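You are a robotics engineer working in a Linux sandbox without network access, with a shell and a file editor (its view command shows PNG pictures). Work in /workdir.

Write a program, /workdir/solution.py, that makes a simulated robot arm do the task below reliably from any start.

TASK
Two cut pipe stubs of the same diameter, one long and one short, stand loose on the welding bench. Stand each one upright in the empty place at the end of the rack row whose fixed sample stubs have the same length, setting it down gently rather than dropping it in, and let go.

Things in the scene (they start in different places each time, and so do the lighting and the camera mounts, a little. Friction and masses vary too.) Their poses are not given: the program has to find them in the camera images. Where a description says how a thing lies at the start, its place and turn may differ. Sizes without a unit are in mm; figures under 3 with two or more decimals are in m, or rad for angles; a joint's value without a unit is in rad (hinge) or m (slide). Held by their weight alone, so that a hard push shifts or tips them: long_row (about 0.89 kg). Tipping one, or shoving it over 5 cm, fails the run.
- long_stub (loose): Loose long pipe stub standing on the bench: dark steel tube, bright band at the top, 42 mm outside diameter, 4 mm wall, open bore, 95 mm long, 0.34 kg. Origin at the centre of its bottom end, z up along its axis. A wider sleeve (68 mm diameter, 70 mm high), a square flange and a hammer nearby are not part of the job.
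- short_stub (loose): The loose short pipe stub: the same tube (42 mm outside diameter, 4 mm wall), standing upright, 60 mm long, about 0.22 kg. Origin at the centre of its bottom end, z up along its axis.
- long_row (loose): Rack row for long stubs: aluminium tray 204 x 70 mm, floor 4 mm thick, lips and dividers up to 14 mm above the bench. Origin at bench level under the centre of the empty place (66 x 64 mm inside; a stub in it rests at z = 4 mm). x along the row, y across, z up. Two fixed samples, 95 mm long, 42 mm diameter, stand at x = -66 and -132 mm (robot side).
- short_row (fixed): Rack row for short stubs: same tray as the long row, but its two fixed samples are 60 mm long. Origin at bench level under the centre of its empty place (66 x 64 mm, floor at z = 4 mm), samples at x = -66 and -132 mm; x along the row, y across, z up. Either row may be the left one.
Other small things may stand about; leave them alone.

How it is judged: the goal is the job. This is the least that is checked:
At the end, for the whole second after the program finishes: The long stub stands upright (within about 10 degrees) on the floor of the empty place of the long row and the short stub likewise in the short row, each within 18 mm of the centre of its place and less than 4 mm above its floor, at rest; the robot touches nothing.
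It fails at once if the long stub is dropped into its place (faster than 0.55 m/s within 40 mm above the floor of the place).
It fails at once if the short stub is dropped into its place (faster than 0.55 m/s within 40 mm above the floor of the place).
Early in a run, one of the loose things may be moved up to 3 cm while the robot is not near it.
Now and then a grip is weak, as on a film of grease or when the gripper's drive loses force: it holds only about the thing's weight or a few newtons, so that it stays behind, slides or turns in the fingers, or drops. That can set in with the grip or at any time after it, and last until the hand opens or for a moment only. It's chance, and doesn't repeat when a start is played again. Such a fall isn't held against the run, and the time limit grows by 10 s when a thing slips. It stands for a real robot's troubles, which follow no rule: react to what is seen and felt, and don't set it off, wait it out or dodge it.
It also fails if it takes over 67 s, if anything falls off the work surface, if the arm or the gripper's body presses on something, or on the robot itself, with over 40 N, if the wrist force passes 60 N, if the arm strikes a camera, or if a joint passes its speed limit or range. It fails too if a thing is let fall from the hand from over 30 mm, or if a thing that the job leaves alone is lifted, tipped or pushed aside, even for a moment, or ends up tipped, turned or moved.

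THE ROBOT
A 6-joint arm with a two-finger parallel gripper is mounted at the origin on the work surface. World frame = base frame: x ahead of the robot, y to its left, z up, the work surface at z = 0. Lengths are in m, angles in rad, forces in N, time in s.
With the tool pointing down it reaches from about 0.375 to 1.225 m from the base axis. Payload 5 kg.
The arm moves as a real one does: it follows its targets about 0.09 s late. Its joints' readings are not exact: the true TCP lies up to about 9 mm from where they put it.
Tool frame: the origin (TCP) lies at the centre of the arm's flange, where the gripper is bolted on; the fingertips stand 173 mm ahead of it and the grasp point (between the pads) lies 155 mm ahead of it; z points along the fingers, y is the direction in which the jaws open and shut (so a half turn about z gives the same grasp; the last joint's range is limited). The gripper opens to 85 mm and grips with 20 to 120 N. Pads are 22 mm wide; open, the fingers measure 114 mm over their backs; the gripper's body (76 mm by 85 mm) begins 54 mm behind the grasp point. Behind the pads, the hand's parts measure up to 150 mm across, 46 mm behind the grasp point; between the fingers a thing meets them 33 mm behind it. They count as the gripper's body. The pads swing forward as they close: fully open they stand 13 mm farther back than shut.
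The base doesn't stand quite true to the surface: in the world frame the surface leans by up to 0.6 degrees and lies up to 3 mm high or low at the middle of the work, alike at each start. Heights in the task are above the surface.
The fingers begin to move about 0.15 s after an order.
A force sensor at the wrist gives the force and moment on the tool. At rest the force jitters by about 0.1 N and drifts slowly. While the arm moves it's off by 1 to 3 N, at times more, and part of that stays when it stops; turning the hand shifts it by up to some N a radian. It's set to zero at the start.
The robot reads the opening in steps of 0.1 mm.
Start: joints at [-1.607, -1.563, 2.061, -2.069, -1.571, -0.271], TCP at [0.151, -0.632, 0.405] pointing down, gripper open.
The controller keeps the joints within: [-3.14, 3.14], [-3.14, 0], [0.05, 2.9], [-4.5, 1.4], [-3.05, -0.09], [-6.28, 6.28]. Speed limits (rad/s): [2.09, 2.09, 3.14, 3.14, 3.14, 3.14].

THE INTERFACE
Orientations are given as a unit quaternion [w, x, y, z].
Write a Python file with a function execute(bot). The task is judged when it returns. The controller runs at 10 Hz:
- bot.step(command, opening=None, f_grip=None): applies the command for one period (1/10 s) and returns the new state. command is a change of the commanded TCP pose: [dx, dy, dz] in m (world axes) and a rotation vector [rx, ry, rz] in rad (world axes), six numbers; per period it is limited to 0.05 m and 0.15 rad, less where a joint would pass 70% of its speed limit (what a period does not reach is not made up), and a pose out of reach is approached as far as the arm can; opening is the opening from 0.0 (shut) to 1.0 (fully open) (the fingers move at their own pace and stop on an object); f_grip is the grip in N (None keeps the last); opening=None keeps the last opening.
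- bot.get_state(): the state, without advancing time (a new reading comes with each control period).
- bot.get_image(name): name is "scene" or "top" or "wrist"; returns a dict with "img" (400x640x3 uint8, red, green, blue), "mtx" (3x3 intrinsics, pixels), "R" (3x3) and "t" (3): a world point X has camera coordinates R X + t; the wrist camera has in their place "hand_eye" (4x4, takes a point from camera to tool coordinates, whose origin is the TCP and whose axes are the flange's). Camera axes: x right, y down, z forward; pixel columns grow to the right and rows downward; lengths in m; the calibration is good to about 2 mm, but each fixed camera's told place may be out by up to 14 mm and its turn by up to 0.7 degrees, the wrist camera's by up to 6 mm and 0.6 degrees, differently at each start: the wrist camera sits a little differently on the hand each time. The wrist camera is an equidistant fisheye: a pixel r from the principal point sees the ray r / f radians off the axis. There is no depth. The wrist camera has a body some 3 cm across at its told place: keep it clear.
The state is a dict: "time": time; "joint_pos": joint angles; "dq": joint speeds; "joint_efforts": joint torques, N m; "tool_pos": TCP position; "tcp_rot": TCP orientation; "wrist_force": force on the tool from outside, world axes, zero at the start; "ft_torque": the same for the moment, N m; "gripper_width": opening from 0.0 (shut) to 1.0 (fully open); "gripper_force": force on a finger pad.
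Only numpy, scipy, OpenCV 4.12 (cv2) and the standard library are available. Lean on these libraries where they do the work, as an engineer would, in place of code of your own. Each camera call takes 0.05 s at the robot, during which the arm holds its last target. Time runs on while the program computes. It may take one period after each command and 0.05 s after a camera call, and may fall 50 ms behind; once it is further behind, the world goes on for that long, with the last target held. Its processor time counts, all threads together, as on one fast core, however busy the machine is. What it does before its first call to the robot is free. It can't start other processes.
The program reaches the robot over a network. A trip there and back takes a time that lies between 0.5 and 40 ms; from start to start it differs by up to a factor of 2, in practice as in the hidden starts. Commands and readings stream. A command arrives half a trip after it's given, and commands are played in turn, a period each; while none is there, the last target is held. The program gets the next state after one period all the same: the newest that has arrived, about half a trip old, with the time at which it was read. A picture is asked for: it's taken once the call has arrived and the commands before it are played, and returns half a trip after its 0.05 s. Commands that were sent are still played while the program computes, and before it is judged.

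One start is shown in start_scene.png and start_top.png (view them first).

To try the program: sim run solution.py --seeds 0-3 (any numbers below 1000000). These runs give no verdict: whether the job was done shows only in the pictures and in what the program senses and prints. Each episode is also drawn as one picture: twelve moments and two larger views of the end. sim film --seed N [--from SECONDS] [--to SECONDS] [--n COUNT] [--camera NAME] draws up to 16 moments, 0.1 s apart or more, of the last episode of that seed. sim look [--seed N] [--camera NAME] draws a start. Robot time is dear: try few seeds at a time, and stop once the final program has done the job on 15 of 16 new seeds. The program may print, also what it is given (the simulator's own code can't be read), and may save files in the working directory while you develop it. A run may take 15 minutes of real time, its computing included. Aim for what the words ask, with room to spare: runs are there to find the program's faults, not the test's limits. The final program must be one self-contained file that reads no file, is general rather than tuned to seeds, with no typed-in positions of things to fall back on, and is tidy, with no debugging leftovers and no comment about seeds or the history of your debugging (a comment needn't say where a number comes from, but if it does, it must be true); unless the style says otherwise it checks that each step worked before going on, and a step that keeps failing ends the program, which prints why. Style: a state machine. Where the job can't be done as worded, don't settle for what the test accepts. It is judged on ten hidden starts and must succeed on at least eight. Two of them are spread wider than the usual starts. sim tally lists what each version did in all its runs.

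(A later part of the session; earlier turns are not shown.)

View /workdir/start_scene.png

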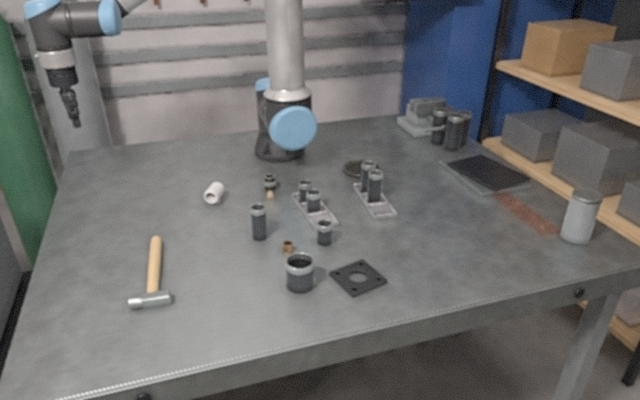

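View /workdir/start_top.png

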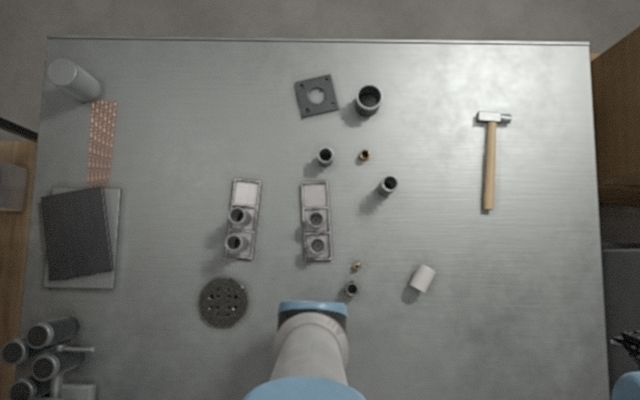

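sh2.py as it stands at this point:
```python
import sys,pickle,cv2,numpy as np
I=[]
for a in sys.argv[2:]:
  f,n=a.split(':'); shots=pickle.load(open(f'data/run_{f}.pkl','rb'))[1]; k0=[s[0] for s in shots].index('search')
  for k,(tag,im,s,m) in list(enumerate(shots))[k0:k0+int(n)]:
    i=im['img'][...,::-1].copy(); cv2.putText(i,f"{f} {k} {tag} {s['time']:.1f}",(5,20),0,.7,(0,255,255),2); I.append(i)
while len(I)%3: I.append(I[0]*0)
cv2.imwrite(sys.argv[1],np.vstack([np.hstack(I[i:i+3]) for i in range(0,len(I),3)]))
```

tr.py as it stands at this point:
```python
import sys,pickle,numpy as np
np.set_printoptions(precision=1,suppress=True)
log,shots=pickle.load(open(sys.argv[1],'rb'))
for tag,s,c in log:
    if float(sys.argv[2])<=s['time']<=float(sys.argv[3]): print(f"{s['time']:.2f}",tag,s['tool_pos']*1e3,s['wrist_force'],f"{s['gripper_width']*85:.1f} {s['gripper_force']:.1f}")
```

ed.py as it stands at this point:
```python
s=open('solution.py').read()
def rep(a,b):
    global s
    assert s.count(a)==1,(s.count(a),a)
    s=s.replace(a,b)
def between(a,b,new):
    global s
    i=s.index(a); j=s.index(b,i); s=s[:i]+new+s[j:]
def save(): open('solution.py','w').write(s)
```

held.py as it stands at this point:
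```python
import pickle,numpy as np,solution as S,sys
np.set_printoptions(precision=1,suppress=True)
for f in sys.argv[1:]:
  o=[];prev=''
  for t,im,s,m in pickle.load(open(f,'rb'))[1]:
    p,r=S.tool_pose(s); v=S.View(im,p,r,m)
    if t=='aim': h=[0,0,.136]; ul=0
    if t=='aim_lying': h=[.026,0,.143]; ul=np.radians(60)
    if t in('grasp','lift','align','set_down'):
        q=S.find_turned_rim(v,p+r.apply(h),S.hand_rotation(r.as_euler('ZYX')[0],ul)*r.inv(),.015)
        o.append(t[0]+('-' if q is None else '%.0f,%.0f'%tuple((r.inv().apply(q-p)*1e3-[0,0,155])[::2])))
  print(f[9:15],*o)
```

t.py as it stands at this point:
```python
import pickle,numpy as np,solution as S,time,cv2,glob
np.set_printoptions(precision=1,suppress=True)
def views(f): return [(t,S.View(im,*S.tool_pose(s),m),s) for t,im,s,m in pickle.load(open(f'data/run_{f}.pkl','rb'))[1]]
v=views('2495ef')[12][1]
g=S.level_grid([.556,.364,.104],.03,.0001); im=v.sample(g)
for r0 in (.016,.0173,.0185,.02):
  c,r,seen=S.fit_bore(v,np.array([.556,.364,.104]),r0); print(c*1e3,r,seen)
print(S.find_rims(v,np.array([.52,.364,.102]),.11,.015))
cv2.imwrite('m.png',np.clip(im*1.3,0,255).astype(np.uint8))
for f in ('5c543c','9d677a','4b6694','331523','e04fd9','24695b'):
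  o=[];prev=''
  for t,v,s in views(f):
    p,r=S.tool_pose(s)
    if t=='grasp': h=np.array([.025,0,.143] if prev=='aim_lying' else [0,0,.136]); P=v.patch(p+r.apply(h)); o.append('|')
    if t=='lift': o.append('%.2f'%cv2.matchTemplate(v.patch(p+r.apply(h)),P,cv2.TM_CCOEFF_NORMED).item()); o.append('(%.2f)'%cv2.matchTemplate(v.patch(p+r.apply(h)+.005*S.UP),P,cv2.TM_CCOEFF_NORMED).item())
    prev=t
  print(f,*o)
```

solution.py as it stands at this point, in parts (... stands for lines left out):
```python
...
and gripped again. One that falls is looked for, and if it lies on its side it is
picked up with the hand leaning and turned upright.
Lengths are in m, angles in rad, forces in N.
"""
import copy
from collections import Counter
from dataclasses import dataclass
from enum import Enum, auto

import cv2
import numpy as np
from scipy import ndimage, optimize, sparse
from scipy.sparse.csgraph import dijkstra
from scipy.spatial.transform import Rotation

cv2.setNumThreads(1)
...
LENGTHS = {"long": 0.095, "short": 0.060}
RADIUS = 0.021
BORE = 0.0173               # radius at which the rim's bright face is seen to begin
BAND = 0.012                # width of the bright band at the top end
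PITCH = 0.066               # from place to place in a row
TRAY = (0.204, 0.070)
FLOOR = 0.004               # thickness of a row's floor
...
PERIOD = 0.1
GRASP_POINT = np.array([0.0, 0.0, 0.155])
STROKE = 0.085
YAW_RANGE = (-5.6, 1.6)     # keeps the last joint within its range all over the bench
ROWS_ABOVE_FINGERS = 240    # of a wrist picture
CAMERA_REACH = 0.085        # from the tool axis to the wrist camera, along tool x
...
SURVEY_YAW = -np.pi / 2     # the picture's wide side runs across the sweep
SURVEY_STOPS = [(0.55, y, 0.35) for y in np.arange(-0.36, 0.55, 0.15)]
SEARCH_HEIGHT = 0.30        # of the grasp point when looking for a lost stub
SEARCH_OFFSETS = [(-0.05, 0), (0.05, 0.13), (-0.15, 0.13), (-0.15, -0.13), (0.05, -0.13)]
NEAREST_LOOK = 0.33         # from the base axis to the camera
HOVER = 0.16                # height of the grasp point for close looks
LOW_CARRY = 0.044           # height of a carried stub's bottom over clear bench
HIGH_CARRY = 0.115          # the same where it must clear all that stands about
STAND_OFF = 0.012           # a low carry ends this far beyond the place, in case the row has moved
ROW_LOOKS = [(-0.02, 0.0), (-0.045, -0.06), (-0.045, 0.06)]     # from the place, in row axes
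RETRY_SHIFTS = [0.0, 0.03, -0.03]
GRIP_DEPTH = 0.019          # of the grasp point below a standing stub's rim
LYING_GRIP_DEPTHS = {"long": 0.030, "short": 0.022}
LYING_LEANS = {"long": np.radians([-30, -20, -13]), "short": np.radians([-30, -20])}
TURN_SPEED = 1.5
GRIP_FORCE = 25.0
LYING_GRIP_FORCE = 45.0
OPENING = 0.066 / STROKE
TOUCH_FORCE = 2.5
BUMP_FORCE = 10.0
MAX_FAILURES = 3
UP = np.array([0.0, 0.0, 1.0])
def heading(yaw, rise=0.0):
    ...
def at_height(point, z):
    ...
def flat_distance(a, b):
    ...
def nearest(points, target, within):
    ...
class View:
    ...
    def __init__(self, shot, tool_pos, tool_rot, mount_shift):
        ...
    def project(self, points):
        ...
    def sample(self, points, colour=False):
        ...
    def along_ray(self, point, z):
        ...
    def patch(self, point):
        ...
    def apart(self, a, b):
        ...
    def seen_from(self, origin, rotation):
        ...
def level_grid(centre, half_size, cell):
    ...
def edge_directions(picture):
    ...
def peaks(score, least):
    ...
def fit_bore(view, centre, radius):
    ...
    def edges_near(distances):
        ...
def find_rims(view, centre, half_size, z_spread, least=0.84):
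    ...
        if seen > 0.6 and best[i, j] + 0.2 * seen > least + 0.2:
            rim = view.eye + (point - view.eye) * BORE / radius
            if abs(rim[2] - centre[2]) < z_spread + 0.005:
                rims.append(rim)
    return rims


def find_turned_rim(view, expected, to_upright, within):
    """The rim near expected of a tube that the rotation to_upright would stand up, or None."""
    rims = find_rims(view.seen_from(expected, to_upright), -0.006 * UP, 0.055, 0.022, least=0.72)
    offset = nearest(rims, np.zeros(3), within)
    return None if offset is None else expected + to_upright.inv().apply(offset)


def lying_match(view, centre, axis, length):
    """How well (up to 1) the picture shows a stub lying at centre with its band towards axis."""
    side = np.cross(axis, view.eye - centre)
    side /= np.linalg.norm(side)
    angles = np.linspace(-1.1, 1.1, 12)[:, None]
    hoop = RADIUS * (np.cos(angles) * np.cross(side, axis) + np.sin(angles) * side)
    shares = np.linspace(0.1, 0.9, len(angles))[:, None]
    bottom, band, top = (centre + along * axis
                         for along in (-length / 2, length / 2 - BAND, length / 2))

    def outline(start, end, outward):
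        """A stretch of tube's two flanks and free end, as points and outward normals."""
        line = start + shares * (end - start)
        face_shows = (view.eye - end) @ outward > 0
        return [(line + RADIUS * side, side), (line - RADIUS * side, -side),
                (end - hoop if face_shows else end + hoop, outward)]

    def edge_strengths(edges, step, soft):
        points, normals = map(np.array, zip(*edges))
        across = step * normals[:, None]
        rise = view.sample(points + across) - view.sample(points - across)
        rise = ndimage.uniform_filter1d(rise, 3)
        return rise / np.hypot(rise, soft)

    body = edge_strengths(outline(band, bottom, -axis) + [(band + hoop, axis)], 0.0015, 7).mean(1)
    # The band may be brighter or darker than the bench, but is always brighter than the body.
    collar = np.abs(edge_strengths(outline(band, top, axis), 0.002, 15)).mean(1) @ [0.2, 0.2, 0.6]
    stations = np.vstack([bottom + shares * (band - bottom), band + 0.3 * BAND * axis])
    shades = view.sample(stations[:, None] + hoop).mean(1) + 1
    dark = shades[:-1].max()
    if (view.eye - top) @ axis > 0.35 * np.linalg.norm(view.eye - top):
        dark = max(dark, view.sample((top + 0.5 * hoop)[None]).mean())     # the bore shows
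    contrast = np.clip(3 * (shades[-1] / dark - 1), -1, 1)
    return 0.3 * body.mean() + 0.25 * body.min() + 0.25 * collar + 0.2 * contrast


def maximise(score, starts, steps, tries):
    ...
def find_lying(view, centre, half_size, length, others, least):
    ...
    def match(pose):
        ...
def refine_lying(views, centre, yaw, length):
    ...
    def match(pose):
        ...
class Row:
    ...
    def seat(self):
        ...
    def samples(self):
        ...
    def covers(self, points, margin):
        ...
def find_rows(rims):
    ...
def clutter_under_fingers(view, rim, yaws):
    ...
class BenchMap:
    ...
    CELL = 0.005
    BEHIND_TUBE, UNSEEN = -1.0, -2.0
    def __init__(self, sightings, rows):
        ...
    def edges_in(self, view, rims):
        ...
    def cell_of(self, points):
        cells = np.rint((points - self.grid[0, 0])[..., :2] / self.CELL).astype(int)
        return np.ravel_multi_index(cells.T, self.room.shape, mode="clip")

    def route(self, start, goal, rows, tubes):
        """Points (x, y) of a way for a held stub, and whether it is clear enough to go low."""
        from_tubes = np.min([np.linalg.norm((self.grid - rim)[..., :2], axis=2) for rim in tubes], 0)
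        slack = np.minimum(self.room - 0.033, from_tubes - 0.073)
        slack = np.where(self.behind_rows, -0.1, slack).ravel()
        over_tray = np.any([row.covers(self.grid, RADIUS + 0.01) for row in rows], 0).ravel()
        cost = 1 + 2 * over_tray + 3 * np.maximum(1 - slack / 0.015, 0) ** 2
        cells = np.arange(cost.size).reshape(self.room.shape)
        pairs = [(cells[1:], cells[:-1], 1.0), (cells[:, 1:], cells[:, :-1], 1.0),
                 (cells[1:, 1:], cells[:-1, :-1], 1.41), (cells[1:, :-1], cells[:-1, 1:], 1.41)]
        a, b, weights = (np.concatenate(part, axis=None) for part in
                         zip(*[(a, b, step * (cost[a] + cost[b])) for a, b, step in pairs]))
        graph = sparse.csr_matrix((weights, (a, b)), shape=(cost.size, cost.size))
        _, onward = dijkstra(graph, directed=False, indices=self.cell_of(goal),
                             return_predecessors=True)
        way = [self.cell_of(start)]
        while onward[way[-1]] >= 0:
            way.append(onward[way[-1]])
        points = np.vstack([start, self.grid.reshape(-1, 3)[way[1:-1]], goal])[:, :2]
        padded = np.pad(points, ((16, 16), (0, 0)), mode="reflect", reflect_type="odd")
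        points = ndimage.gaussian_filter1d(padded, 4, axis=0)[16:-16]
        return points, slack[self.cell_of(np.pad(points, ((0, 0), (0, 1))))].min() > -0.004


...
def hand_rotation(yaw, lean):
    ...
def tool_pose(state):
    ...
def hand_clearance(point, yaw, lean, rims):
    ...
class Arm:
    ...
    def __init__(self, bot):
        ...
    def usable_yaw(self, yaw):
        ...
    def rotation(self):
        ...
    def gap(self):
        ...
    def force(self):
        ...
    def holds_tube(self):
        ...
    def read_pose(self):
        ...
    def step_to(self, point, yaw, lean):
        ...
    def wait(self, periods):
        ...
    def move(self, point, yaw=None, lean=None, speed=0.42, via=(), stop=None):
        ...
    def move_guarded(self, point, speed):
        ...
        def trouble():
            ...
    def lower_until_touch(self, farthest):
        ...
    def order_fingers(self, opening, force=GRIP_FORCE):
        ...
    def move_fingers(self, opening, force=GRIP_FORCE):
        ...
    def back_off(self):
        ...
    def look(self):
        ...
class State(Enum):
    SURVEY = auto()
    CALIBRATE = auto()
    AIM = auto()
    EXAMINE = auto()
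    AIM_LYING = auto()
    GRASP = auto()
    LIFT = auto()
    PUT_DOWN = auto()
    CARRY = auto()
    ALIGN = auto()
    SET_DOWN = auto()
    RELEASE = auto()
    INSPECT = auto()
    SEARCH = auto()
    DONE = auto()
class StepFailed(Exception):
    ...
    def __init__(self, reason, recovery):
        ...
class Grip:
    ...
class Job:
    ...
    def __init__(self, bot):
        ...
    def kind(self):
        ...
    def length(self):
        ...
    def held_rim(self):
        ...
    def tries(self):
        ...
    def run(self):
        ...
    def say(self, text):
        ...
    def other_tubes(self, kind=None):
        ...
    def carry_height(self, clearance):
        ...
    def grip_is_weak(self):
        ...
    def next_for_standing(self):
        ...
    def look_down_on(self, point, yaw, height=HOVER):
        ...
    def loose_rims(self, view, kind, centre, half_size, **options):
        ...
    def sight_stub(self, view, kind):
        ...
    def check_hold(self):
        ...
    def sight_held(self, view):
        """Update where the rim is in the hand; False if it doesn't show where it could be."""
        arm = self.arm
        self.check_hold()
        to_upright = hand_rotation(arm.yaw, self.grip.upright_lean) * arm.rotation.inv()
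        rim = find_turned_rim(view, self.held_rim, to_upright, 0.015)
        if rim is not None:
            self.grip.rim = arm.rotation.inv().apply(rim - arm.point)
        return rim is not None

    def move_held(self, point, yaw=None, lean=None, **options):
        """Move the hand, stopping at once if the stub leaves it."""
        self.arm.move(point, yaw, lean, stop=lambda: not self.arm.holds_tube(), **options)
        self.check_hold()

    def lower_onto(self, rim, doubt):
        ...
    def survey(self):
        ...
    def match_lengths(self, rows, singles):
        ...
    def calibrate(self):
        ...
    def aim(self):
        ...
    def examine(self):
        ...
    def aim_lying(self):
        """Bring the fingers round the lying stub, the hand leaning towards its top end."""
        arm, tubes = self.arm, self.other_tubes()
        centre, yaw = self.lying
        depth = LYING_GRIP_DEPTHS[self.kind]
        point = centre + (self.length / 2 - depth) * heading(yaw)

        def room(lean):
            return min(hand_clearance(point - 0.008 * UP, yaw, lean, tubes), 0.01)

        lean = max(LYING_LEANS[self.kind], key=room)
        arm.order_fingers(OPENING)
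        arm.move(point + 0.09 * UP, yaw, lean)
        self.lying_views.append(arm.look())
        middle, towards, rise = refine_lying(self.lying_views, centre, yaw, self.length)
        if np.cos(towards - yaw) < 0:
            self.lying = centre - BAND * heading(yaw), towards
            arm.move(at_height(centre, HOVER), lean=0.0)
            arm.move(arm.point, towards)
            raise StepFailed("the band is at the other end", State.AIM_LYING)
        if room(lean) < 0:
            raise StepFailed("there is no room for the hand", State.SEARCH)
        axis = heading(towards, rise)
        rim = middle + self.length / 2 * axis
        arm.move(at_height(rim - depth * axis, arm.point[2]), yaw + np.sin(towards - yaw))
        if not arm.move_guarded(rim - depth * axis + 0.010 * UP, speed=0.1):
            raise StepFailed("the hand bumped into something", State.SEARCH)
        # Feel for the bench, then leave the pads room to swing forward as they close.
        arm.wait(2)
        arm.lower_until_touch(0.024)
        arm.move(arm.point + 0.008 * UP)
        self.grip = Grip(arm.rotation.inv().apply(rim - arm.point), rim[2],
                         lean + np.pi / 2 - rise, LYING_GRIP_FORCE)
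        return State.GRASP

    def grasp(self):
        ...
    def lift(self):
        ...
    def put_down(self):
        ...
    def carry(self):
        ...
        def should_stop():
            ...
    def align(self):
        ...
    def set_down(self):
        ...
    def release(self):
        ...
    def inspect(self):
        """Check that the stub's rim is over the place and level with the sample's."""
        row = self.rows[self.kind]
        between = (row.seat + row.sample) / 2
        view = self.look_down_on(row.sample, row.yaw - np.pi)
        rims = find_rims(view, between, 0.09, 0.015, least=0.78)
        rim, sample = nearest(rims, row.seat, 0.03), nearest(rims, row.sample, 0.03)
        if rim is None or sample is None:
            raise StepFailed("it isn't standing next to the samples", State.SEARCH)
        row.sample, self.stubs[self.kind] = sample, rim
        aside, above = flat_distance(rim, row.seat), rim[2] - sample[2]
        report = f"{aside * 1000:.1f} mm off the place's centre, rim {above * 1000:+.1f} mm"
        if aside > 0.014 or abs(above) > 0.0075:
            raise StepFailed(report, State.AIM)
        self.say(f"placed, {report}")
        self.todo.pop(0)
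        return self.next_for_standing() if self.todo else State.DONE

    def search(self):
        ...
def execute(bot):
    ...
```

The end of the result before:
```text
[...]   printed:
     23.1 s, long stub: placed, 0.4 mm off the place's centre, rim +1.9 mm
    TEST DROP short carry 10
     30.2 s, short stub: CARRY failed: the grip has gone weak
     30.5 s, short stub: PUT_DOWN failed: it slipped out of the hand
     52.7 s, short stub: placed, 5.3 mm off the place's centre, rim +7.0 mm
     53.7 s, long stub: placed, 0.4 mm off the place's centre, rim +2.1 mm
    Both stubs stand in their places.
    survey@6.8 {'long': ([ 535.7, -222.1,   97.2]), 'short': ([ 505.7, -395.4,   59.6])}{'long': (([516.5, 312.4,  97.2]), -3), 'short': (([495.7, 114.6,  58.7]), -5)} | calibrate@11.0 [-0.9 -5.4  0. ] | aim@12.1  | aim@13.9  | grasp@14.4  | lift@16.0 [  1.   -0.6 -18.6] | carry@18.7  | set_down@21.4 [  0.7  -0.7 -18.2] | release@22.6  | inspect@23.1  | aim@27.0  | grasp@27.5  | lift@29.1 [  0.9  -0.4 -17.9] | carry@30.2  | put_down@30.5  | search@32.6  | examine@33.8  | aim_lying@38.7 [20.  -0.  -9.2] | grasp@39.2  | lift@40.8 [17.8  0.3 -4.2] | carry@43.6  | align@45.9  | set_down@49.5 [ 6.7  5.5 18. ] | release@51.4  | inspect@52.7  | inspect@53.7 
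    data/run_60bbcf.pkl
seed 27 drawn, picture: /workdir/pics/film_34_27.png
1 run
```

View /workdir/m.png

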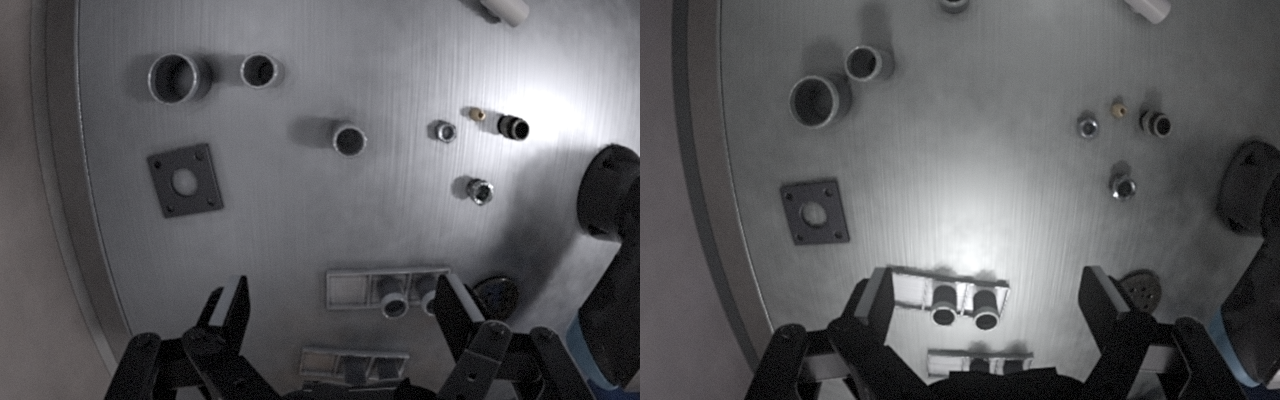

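```bash
cd /workdir; python3 sh2.py m0.png ee1734:3 57bb1b:3 60bbcf:9; sim film --seed 26 --from 26.8 --to 27.9 --n 12; python3 tr.py data/run_ee1734.pkl 37.2 38.6; python3 tr.py data/run_ee1734.pkl 14.9 20.2 | awk '{print $1,$2,$(NF-1),$NF}' | tr '\n' ';';  python3 tr.py data/run_60bbcf.pkl 39 49.6 | awk 'NR%2==0{print $1,$2,$(NF-2),$(NF-1),$NF}' | tr '\n' ';'
```

View /workdir/m0.png

```text
picture: /workdir/pics/part_1_26.png
37.33 aim_lying [683.8 -77.9 250.2] [-0.1  0.1  0.5] 66.0 0.0
37.42 aim_lying [685.5 -79.3 250.2] [-0.6  0.3  0.8] 66.0 0.0
37.52 aim_lying [687.2 -80.8 249.8] [0.3 0.2 0.4] 66.0 0.0
37.62 aim_lying [687.5 -81.  247.3] [0.5 1.  0.5] 66.0 0.0
37.73 aim_lying [687.5 -81.  242.3] [-0.2  0.6  0.9] 66.0 0.0
37.83 aim_lying [687.5 -81.  235. ] [0.6 0.5 0.8] 66.0 0.0
37.92 aim_lying [687.5 -81.  225.6] [ 0.3 -0.3  0.9] 66.0 0.0
38.02 aim_lying [687.5 -81.  215.8] [0.8 0.7 0. ] 66.0 0.0
38.12 aim_lying [687.5 -81.  206.1] [1.1 0.4 0.3] 66.0 0.0
38.23 aim_lying [687.5 -81.  196.4] [ 0.3 -0.6  0. ] 66.0 0.0
38.33 aim_lying [687.4 -81.  187.1] [ 0.3  0.4 -0.5] 66.0 0.0
38.42 aim_lying [687.4 -81.  179.9] [-0.2  2.1 24.5] 66.0 13.0
38.52 aim_lying [688.4 -81.3 179.8] [-1.   2.7 18.1] 66.0 9.0
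15.03 carry 40.8 25.5;15.12 carry 40.8 25.5;15.22 carry 40.8 25.5;15.32 carry 40.8 25.5;15.43 carry 40.8 25.5;15.53 carry 40.8 25.5;15.62 carry 40.8 25.5;15.72 carry 40.8 25.5;15.82 carry 40.8 25.5;15.93 carry 40.8 25.5;16.02 carry 40.8 25.5;16.12 carry 40.8 25.5;16.23 carry 40.8 25.5;16.32 carry 40.8 25.5;16.43 carry 40.8 25.5;16.52 carry 40.8 25.5;16.62 carry 40.8 25.5;16.73 carry 40.8 25.5;16.82 carry 40.8 25.5;16.93 carry 40.8 25.5;17.02 carry 40.8 25.5;17.12 carry 40.8 25.5;17.23 carry 40.8 25.5;17.32 carry 40.8 25.5;17.43 carry 40.8 25.5;17.52 carry 40.8 25.5;17.62 carry 40.8 25.5;17.73 carry 40.8 25.5;17.82 carry 40.8 25.5;17.93 carry 40.8 25.5;18.02 carry 40.8 25.5;18.12 carry 40.8 25.5;18.23 carry 40.8 25.5;18.32 align 40.8 25.5;18.43 align 40.8 25.5;18.52 align 40.8 25.5;18.62 align 40.4 30.7;18.73 align 40.5 15.4;18.82 align 40.3 33.2;18.99 align 40.3 33.2;19.09 align 40.3 33.2;19.19 align 40.3 33.2;19.29 align 40.3 33.2;19.39 align 40.3 33.2;19.49 align 40.3 33.2;19.59 align 40.3 33.2;19.69 align 40.3 33.2;19.79 align 40.3 33.2;19.89 set_down 40.3 33.2;19.99 set_down 40.3 33.2;20.16 set_down 40.3 33.2;39.17 grasp ] 41.1 44.5;39.37 lift 7.2] 41.1 44.5;39.63 lift -3.3] 41.1 45.6;39.83 lift -2.4] 41.1 45.6;40.10 lift -2.8] 41.1 45.6;40.30 lift -1.6] 41.1 45.6;40.50 lift -1.6] 41.1 45.6;40.70 lift -2.2] 41.1 45.6;40.97 carry -3.4] 41.1 45.6;41.17 carry -3.3] 41.1 45.6;41.37 carry -0.2] 41.1 45.6;41.57 carry -1.4] 41.1 45.6;41.77 carry -2.7] 41.1 45.6;41.97 carry -2.6] 41.1 45.6;42.17 carry -1.6] 41.1 45.6;42.37 carry -2.9] 41.1 45.6;42.57 carry -1.4] 41.1 45.6;42.77 carry -1.9] 41.1 45.6;42.97 carry -2.9] 41.1 45.6;43.17 carry -1.9] 41.1 45.6;43.37 carry -2.2] 41.1 45.6;43.57 carry -2.5] 41.1 45.6;43.77 align -2.2] 41.1 45.6;43.97 align -2.1] 41.1 45.6;44.17 align -2.2] 41.1 45.6;44.43 align -2.6] 41.1 45.6;44.63 align -0.6] 41.1 45.6;44.83 align -2.4] 41.1 45.7;45.03 align -2.3] 41.1 45.7;45.23 align ] 41.1 45.7;45.43 align -1.3] 41.1 45.7;45.63 align -0.8]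 41.1 45.7;45.83 align -1.9] 41.1 45.7;46.03 set_down -1.9] 41.1 45.7;46.29 set_down ] 41.1 45.7;46.49 set_down -0.7] 41.1 45.7;46.69 set_down -0.8] 41.1 45.7;46.89 set_down -0.2] 41.1 45.7;47.09 set_down -1.4] 41.1 45.7;47.29 set_down -1.6] 41.1 45.7;47.49 set_down -1.6] 41.1 45.7;47.69 set_down -1.4] 41.1 45.7;47.89 set_down -1.7] 41.1 45.7;48.09 set_down -1.3] 41.1 45.7;48.29 set_down -1.5] 41.1 45.7;48.49 set_down -1.4] 41.1 45.7;48.69 set_down -1.2] 41.1 45.7;48.89 set_down -1.7] 41.1 45.7;49.09 set_down -1.2] 41.1 45.7;49.29 set_down -0.9] 41.1 45.7;49.49 set_down -1.3] 41.1 45.7;
```

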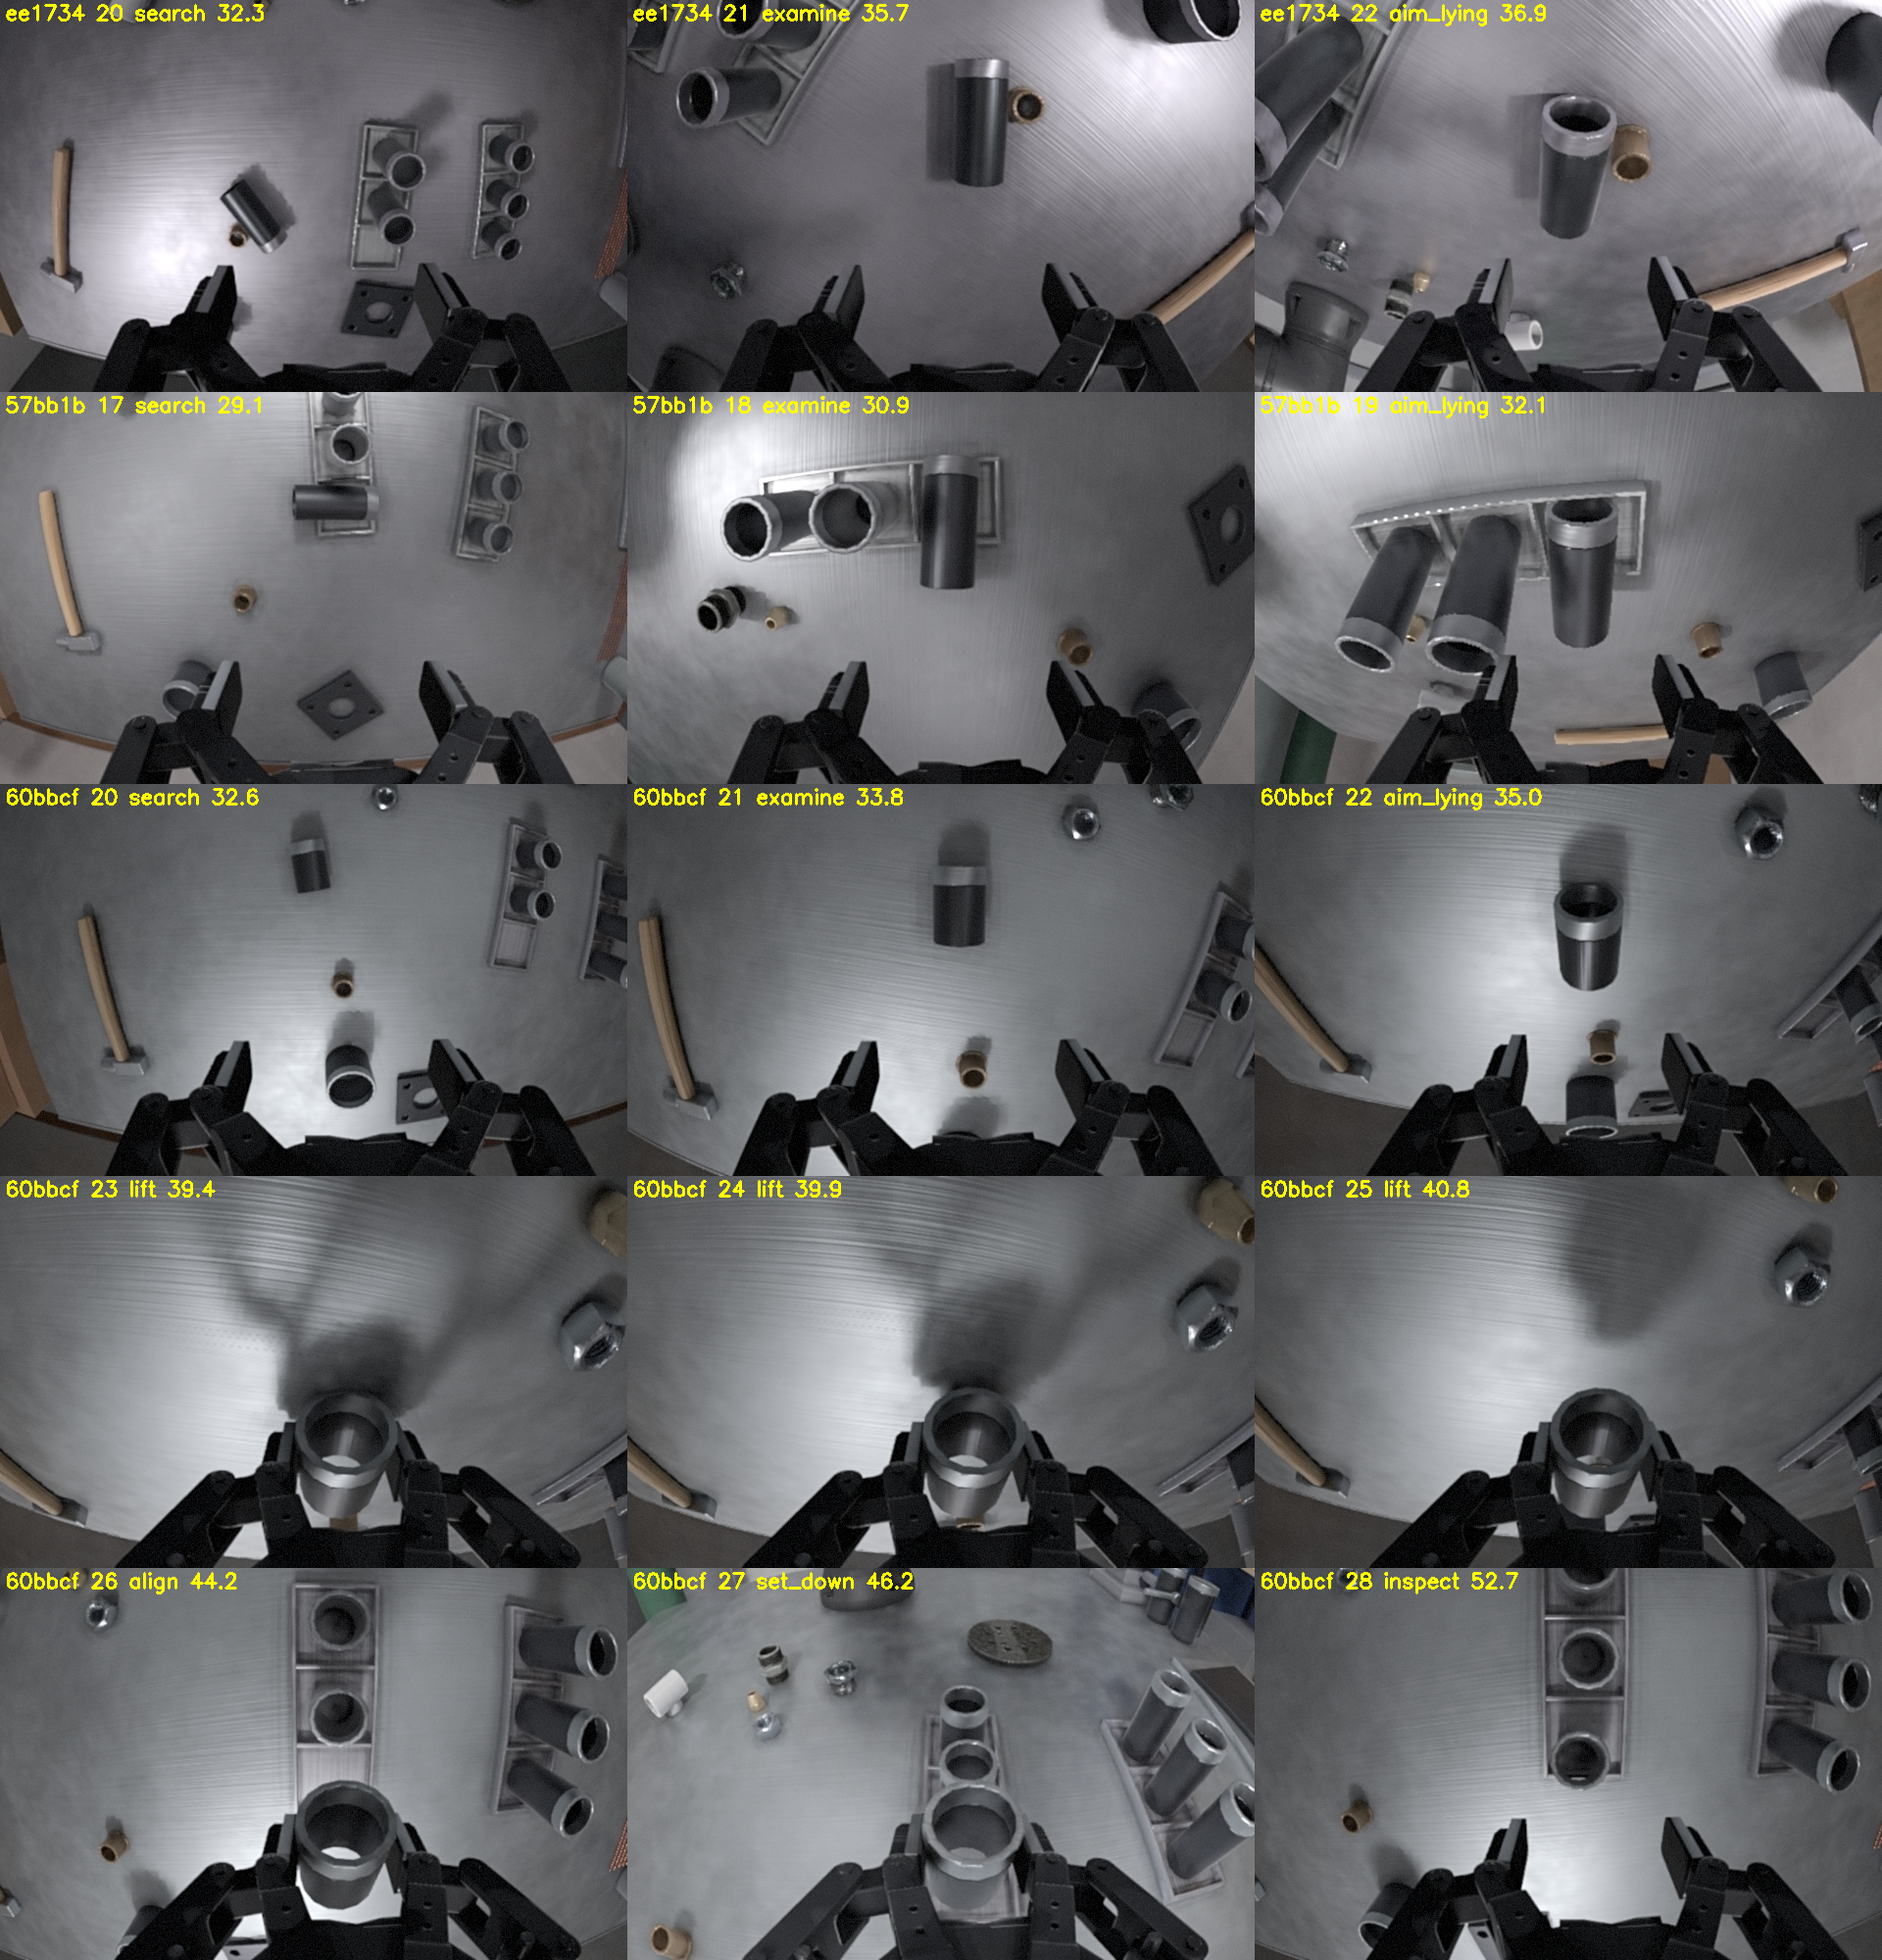

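View /workdir/pics/part_1_26.png

```bash
cd /workdir; python3 - <<'E'
from ed import *
between("def find_turned_rim","def lying_match",'''def triangulate(views, points):
    """The point closest to each view's line of sight through its point."""
    rays = [(p - view.eye) / np.linalg.norm(p - view.eye) for view, p in zip(views, points)]
    across = [np.eye(3) - np.outer(ray, ray) for ray in rays]
    return np.linalg.solve(sum(across), sum(m @ p for m, p in zip(across, points)))


''')
between("        rim = find_turned_rim(view, self.held_rim","    def move_held",'''        shifts = find_rims(view.seen_from(self.held_rim, to_upright), -0.006 * UP, 0.055, 0.022,
                           least=0.72)
        for shift in shifts:
            in_hand = (to_upright * arm.rotation).inv().apply(shift)
            # It can slide along the pads, but not through them.
            if np.hypot(*shift[:2]) < 0.012 and abs(in_hand[1]) < 0.004:
                self.grip.rim = self.grip.rim + in_hand
                return True
        return False

''')
between("        between = (row.seat","        aside, above =",'''        yaw, views, found = row.yaw - np.pi, [], []
        for side in (0.0, 0.07):
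            views.append(self.look_down_on(row.sample + side * heading(yaw + np.pi / 2), yaw))
            rims = find_rims(views[-1], (row.seat + row.sample) / 2, 0.09, 0.015, least=0.78)
            found.append([nearest(rims, spot, 0.03) for spot in (row.seat, row.sample)])
            if any(rim is None for rim in found[-1]):
                raise StepFailed("it isn't standing next to the samples", State.SEARCH)
        rim, row.sample = (triangulate(views, points) for points in zip(*found))
        self.stubs[self.kind] = rim
''')
rep("rim[2] - sample[2]","rim[2] - row.sample[2]")
rep("abs(above) > 0.0075","abs(above) > 0.0035")
rep('LYING_GRIP_DEPTHS = {"long": 0.030, "short": 0.022}','LYING_GRIP_DEPTHS = {"long": (0.030, 0.045, 0.018), "short": (0.022, 0.014)}')
between("        depth = LYING_GRIP_DEPTHS[self.kind]","        self.lying_views.append",'''
        def grasp_point(depth):
            return centre + (self.length / 2 - depth) * heading(yaw)

        def room(depth, lean):
            """The least gap round the hand, counted up to what is ample."""
            point, finger = grasp_point(depth), 0.037 * heading(yaw + np.pi / 2)
            return min(hand_clearance(point - 0.008 * UP, yaw, lean, tubes), 0.008,
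                       self.map.room_at([point + finger, point - finger]).min() - 0.004)

        depth, lean = max(product(LYING_GRIP_DEPTHS[self.kind], LYING_LEANS[self.kind]),
                          key=lambda choice: room(*choice))
        arm.order_fingers(OPENING)
        arm.move(grasp_point(depth) + 0.09 * UP, yaw, lean)
''')
rep("if room(lean) < 0:","if room(depth, lean) < 0:")
rep("from enum import Enum, auto\n","from enum import Enum, auto\nfrom itertools import product\n")
rep('''        cells = np.rint((points - self.grid[0, 0])[..., :2] / self.CELL).astype(int)
        return np.ravel_multi_index(cells.T, self.room.shape, mode="clip")
''','''        cells = np.rint((np.asarray(points)[..., :2] - self.grid[0, 0, :2]) / self.CELL)
        return np.ravel_multi_index(cells.astype(int).T, self.room.shape, mode="clip")

    def room_at(self, points):
        return self.room.flat[self.cell_of(points)]
''')
rep("self.cell_of(np.pad(points, ((0, 0), (0, 1))))","self.cell_of(points)")
save()
E
cat > held.py <<'E'
import pickle,numpy as np,solution as S,sys
for f in sys.argv[1:]:
  o=[]; sh=pickle.load(open(f,'rb'))[1]
  class B: get_state=lambda s: sh[0][2]
  j=S.Job(B())
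  for t,im,s,m in sh:
    j.arm.state=s; j.arm.read_pose(); v=S.View(im,*S.tool_pose(s),m)
    if t=='aim': j.grip=S.Grip(np.array([0,0,-.019]),0)
    if t=='aim_lying': j.grip=S.Grip(np.array([.024,0,-.010]),0,j.arm.lean+np.pi/2)
    if t in('grasp','lift','align','set_down') and j.arm.holds_tube():
        o.append(t[0]+('-' if not j.sight_held(v) else '%.0f,%.0f'%tuple(j.grip.rim[::2]*1e3)))
  print(f[9:15],*o)
E
python3 held.py data/run_*; sed -n 1,75p solution.py
```

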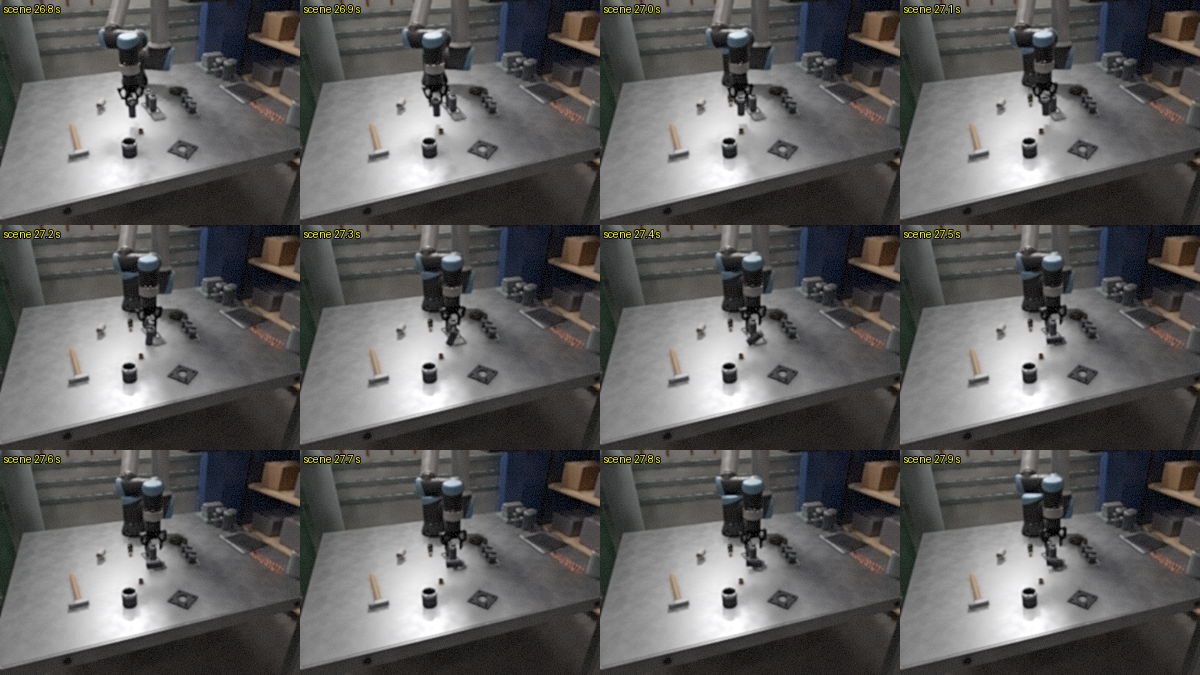

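```text
09ec08 g0,-17 l0,-17 l0,-17 a0,-17 s0,-17 g1,-18 l1,-18 l1,-18 a1,-18 s1,-18
0aa40d g0,-18 l0,-18 l0,-18 a-0,-18 s-0,-18 g-1,-16 l-1,-15 l-1,-16 a-1,-16 s-1,-16
21295a l0,-17 l0,-17 l0,-17 l-1,-16 l-1,-16 l-1,-16 s-1,-16 a-9,7 a-12,11 s- l-0,-17 l-0,-17 l-0,-17 s-2,-15
214537 g1,-19 l1,-19 l0,-19 a0,-19 s0,-19 g2,-20 l2,-20 l2,-20 a0,-18 s-0,-18
24695b g-1,-14 l-1,-14 l-1,-14 a-1,-14 s2,-18 g0,-18 l0,-17 l0,-17 g20,-10 l20,-10 l20,-10 a20,-10 s22,-15
2495ef g2,-19 l2,-19 l2,-19 a2,-19 a2,-19 a2,-19
280f71 g2,-19 l2,-19 l2,-19 a0,-17 s0,-17 g2,-18 l2,-18 l2,-18 a1,-16 s1,-16
2ef838 l-0,-16 l-0,-16 l-1,-16 a-1,-15 s-1,-15 l1,-17 l1,-17 l1,-17 l- l-
331523 g3,-19 g32,-12 l32,-11 l31,-11 a31,-11 s33,-15 g4,-21 l4,-22 l4,-21 a1,-19 s1,-19
348b49 l1,-18 l1,-18 l2,-19 l1,-7 l1,-18 l1,-18 l1,-18 a1,-19 s1,-19 l1,-16 l1,-16 l1,-16 a0,-16 s0,-16
477871 l1,-19 l1,-19 l1,-20 s1,-19 l1,-18 l1,-18 l0,-18 s0,-18
4b6694 g3,-19 l3,-19 l3,-19 a1,-16 s1,-16 g3,-19 l4,-19 l3,-19 g- l20,-11 l20,-11 a- s21,-13
57bb1b l3,-19 l3,-19 l3,-19 s-0,-16 l-1,-16 l-1,-16 l-1,-16
5c543c g0,-18 l2,-7 g1,-18 l0,-18 l1,-18 a0,-18 s0,-18 g1,-19 l1,-19 l1,-19 a0,-18 s0,-18
60bbcf l1,-19 l1,-19 l1,-19 s1,-19 l1,-18 l1,-18 l1,-18 l- l- l- a- s19,-7
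68252d l1,-19 l1,-19 l1,-19
73bb74 l-0,-19 l-0,-19 l-0,-19 s-0,-18 l0,-17 l0,-17 l1,-17 s1,-17
86ea6d l1,-19 l-0,-7 l1,-19 l1,-19 l1,-19 a0,-18 s0,-18 l2,-19 l2,-19 l2,-19 l- l21,-5 l13,4 l23,-11 l- a- s-
9d677a g2,-20 l2,-20 l2,-20 g28,-14 l28,-14 l28,-14 a29,-14 a29,-14 s28,-13 g2,-19 l2,-19 l2,-19 a2,-19 s2,-19
a32351 l3,-19 l3,-19 l3,-19 a2,-17 s2,-17 l2,-19 l2,-19 l2,-19 s2,-19
a72aca g0,-20 g0,-20
b22bca g2,-3 l2,-3 l2,-3
cbe4b8
cdab91
d3ccd2
e04fd9 g-0,-17 l-0,-17 l-1,-16 a1,-18 s1,-18 g4,-20 l4,-20 l4,-20 a1,-18 s1,-18
eaa82a l-1,-16 l-1,-15 l-1,-15 a-1,-16 s-1,-16 l1,-16 l0,-4 l5,-22 l5,-22 l5,-22 a-1,-16
ee1734 l2,-18 l2,-18 l2,-18 a-1,-10 s-1,-10 l1,-19 l2,-19 l1,-19 l26,-12 l26,-12 l26,-13 a26,-12 s26,-13
f2d03d l1,-17 l1,-18 l1,-18 s2,-18 l1,-18 l1,-18 l1,-18 s1,-18
"""Stand a long and a short pipe stub in the empty places of their rack rows.

Everything is located by the bright rims of the tubes, seen with the wrist camera.
A rim's apparent size gives its height, which tells long from short, and two level
rims one pitch apart make a row. The held stub's rim and the row's samples show in
the same picture, so errors of the arm and the camera mount cancel when placing.
Stubs are carried low over clear bench. One that slides in the fingers is put down
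and gripped again. One that falls is looked for, and if it lies on its side it is
picked up with the hand leaning and turned upright.
Lengths are in m, angles in rad, forces in N.
"""
import copy
from collections import Counter
from dataclasses import dataclass
from enum import Enum, auto
from itertools import product

import cv2
import numpy as np
from scipy import ndimage, optimize, sparse
from scipy.sparse.csgraph import dijkstra
from scipy.spatial.transform import Rotation

cv2.setNumThreads(1)

# The parts.
LENGTHS = {"long": 0.095, "short": 0.060}
RADIUS = 0.021
BORE = 0.0173               # radius at which the rim's bright face is seen to begin
BAND = 0.012                # width of the bright band at the top end
PITCH = 0.066               # from place to place in a row
TRAY = (0.204, 0.070)
FLOOR = 0.004               # thickness of a row's floor

# The robot.
PERIOD = 0.1
GRASP_POINT = np.array([0.0, 0.0, 0.155])
STROKE = 0.085
YAW_RANGE = (-5.6, 1.6)     # keeps the last joint within its range all over the bench
ROWS_ABOVE_FINGERS = 240    # of a wrist picture
CAMERA_REACH = 0.085        # from the tool axis to the wrist camera, along tool x

# How the job is done.
SURVEY_YAW = -np.pi / 2     # the picture's wide side runs across the sweep
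SURVEY_STOPS = [(0.55, y, 0.35) for y in np.arange(-0.36, 0.55, 0.15)]
SEARCH_HEIGHT = 0.30        # of the grasp point when looking for a lost stub
SEARCH_OFFSETS = [(-0.05, 0), (0.05, 0.13), (-0.15, 0.13), (-0.15, -0.13), (0.05, -0.13)]
NEAREST_LOOK = 0.33         # from the base axis to the camera
HOVER = 0.16                # height of the grasp point for close looks
LOW_CARRY = 0.044           # height of a carried stub's bottom over clear bench
HIGH_CARRY = 0.115          # the same where it must clear all that stands about
STAND_OFF = 0.012           # a low carry ends this far beyond the place, in case the row has moved
ROW_LOOKS = [(-0.02, 0.0), (-0.045, -0.06), (-0.045, 0.06)]     # from the place, in row axes
RETRY_SHIFTS = [0.0, 0.03, -0.03]
GRIP_DEPTH = 0.019          # of the grasp point below a standing stub's rim
LYING_GRIP_DEPTHS = {"long": (0.030, 0.045, 0.018), "short": (0.022, 0.014)}
LYING_LEANS = {"long": np.radians([-30, -20, -13]), "short": np.radians([-30, -20])}
TURN_SPEED = 1.5
GRIP_FORCE = 25.0
LYING_GRIP_FORCE = 45.0
OPENING = 0.066 / STROKE
TOUCH_FORCE = 2.5
BUMP_FORCE = 10.0
MAX_FAILURES = 3

UP = np.array([0.0, 0.0, 1.0])


def heading(yaw, rise=0.0):
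    return np.array([np.cos(yaw) * np.cos(rise), np.sin(yaw) * np.cos(rise), np.sin(rise)])


def at_height(point, z):
    return np.array([point[0], point[1], z])
```

```bash
cd /workdir; cat > t.py <<'E'
import pickle,numpy as np,solution as S,cv2
np.set_printoptions(precision=1,suppress=True)
of=S.fit_bore; I=[]
for f,tag,n,h,ul in (('21295a','align',0,[-.001,0,.139],0),('21295a','align',1,[-.001,0,.139],0),('60bbcf','set_down',1,[.021,0,.145],1.05),('60bbcf','lift',7,[.021,0,.145],1.05),('86ea6d','set_down',1,[.021,0,.145],1.05),('86ea6d','lift',10,[.021,0,.145],1.05)):
    t,im,s,m=[x for x in pickle.load(open(f'data/run_{f}.pkl','rb'))[1] if x[0]==tag][n]
    p,r=S.tool_pose(s); v=S.View(im,p,r,m).seen_from(p+r.apply(h),S.hand_rotation(r.as_euler('ZYX')[0],ul)*r.inv())
    o=np.clip(v.sample(S.level_grid([0,0,-.006],.035,.00014),True)*1.6,0,255).astype(np.uint8)
    def fb(v,c,r0):
        q=of(v,c,r0); print(f,tag,c*1e3,round(r0*1e3,1),q[0]*1e3,round(q[1]*1e3,1),round(q[2],2))
        for cc,rr,col in((c,r0,(0,255,0)),(q[0],q[1],(0,0,255))): cv2.circle(o,(int((cc[1]+.035)/.00014),int((cc[0]+.035)/.00014)),int(rr/.00014),col)
        return q
    S.fit_bore=fb; S.find_rims(v,-.006*S.UP,.055,.022,least=.72); I.append(o)
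cv2.imwrite('m.png',np.vstack([np.hstack(I[:3]),np.hstack(I[3:])]))
E
python3 t.py
```

View /workdir/m.png

```text
21295a align [ 5.   1.2 -6. ] 17.3 [ 4.9  1.1 -6. ] 18.2 0.85
21295a align [ 5.   1.2 -6. ] 17.3 [ 4.9  1.1 -6. ] 18.2 0.87
60bbcf set_down [-2.5  0.  -6. ] 17.3 [-3.4  0.6 -6. ] 17.7 0.87
86ea6d set_down [-1.2  0.  -6. ] 14.6 [-3.3  1.9 -6. ] 16.1 0.55
86ea6d lift [ 2.5  0.  -6. ] 15.9 [ 3.7  1.6 -6. ] 16.4 0.63
```

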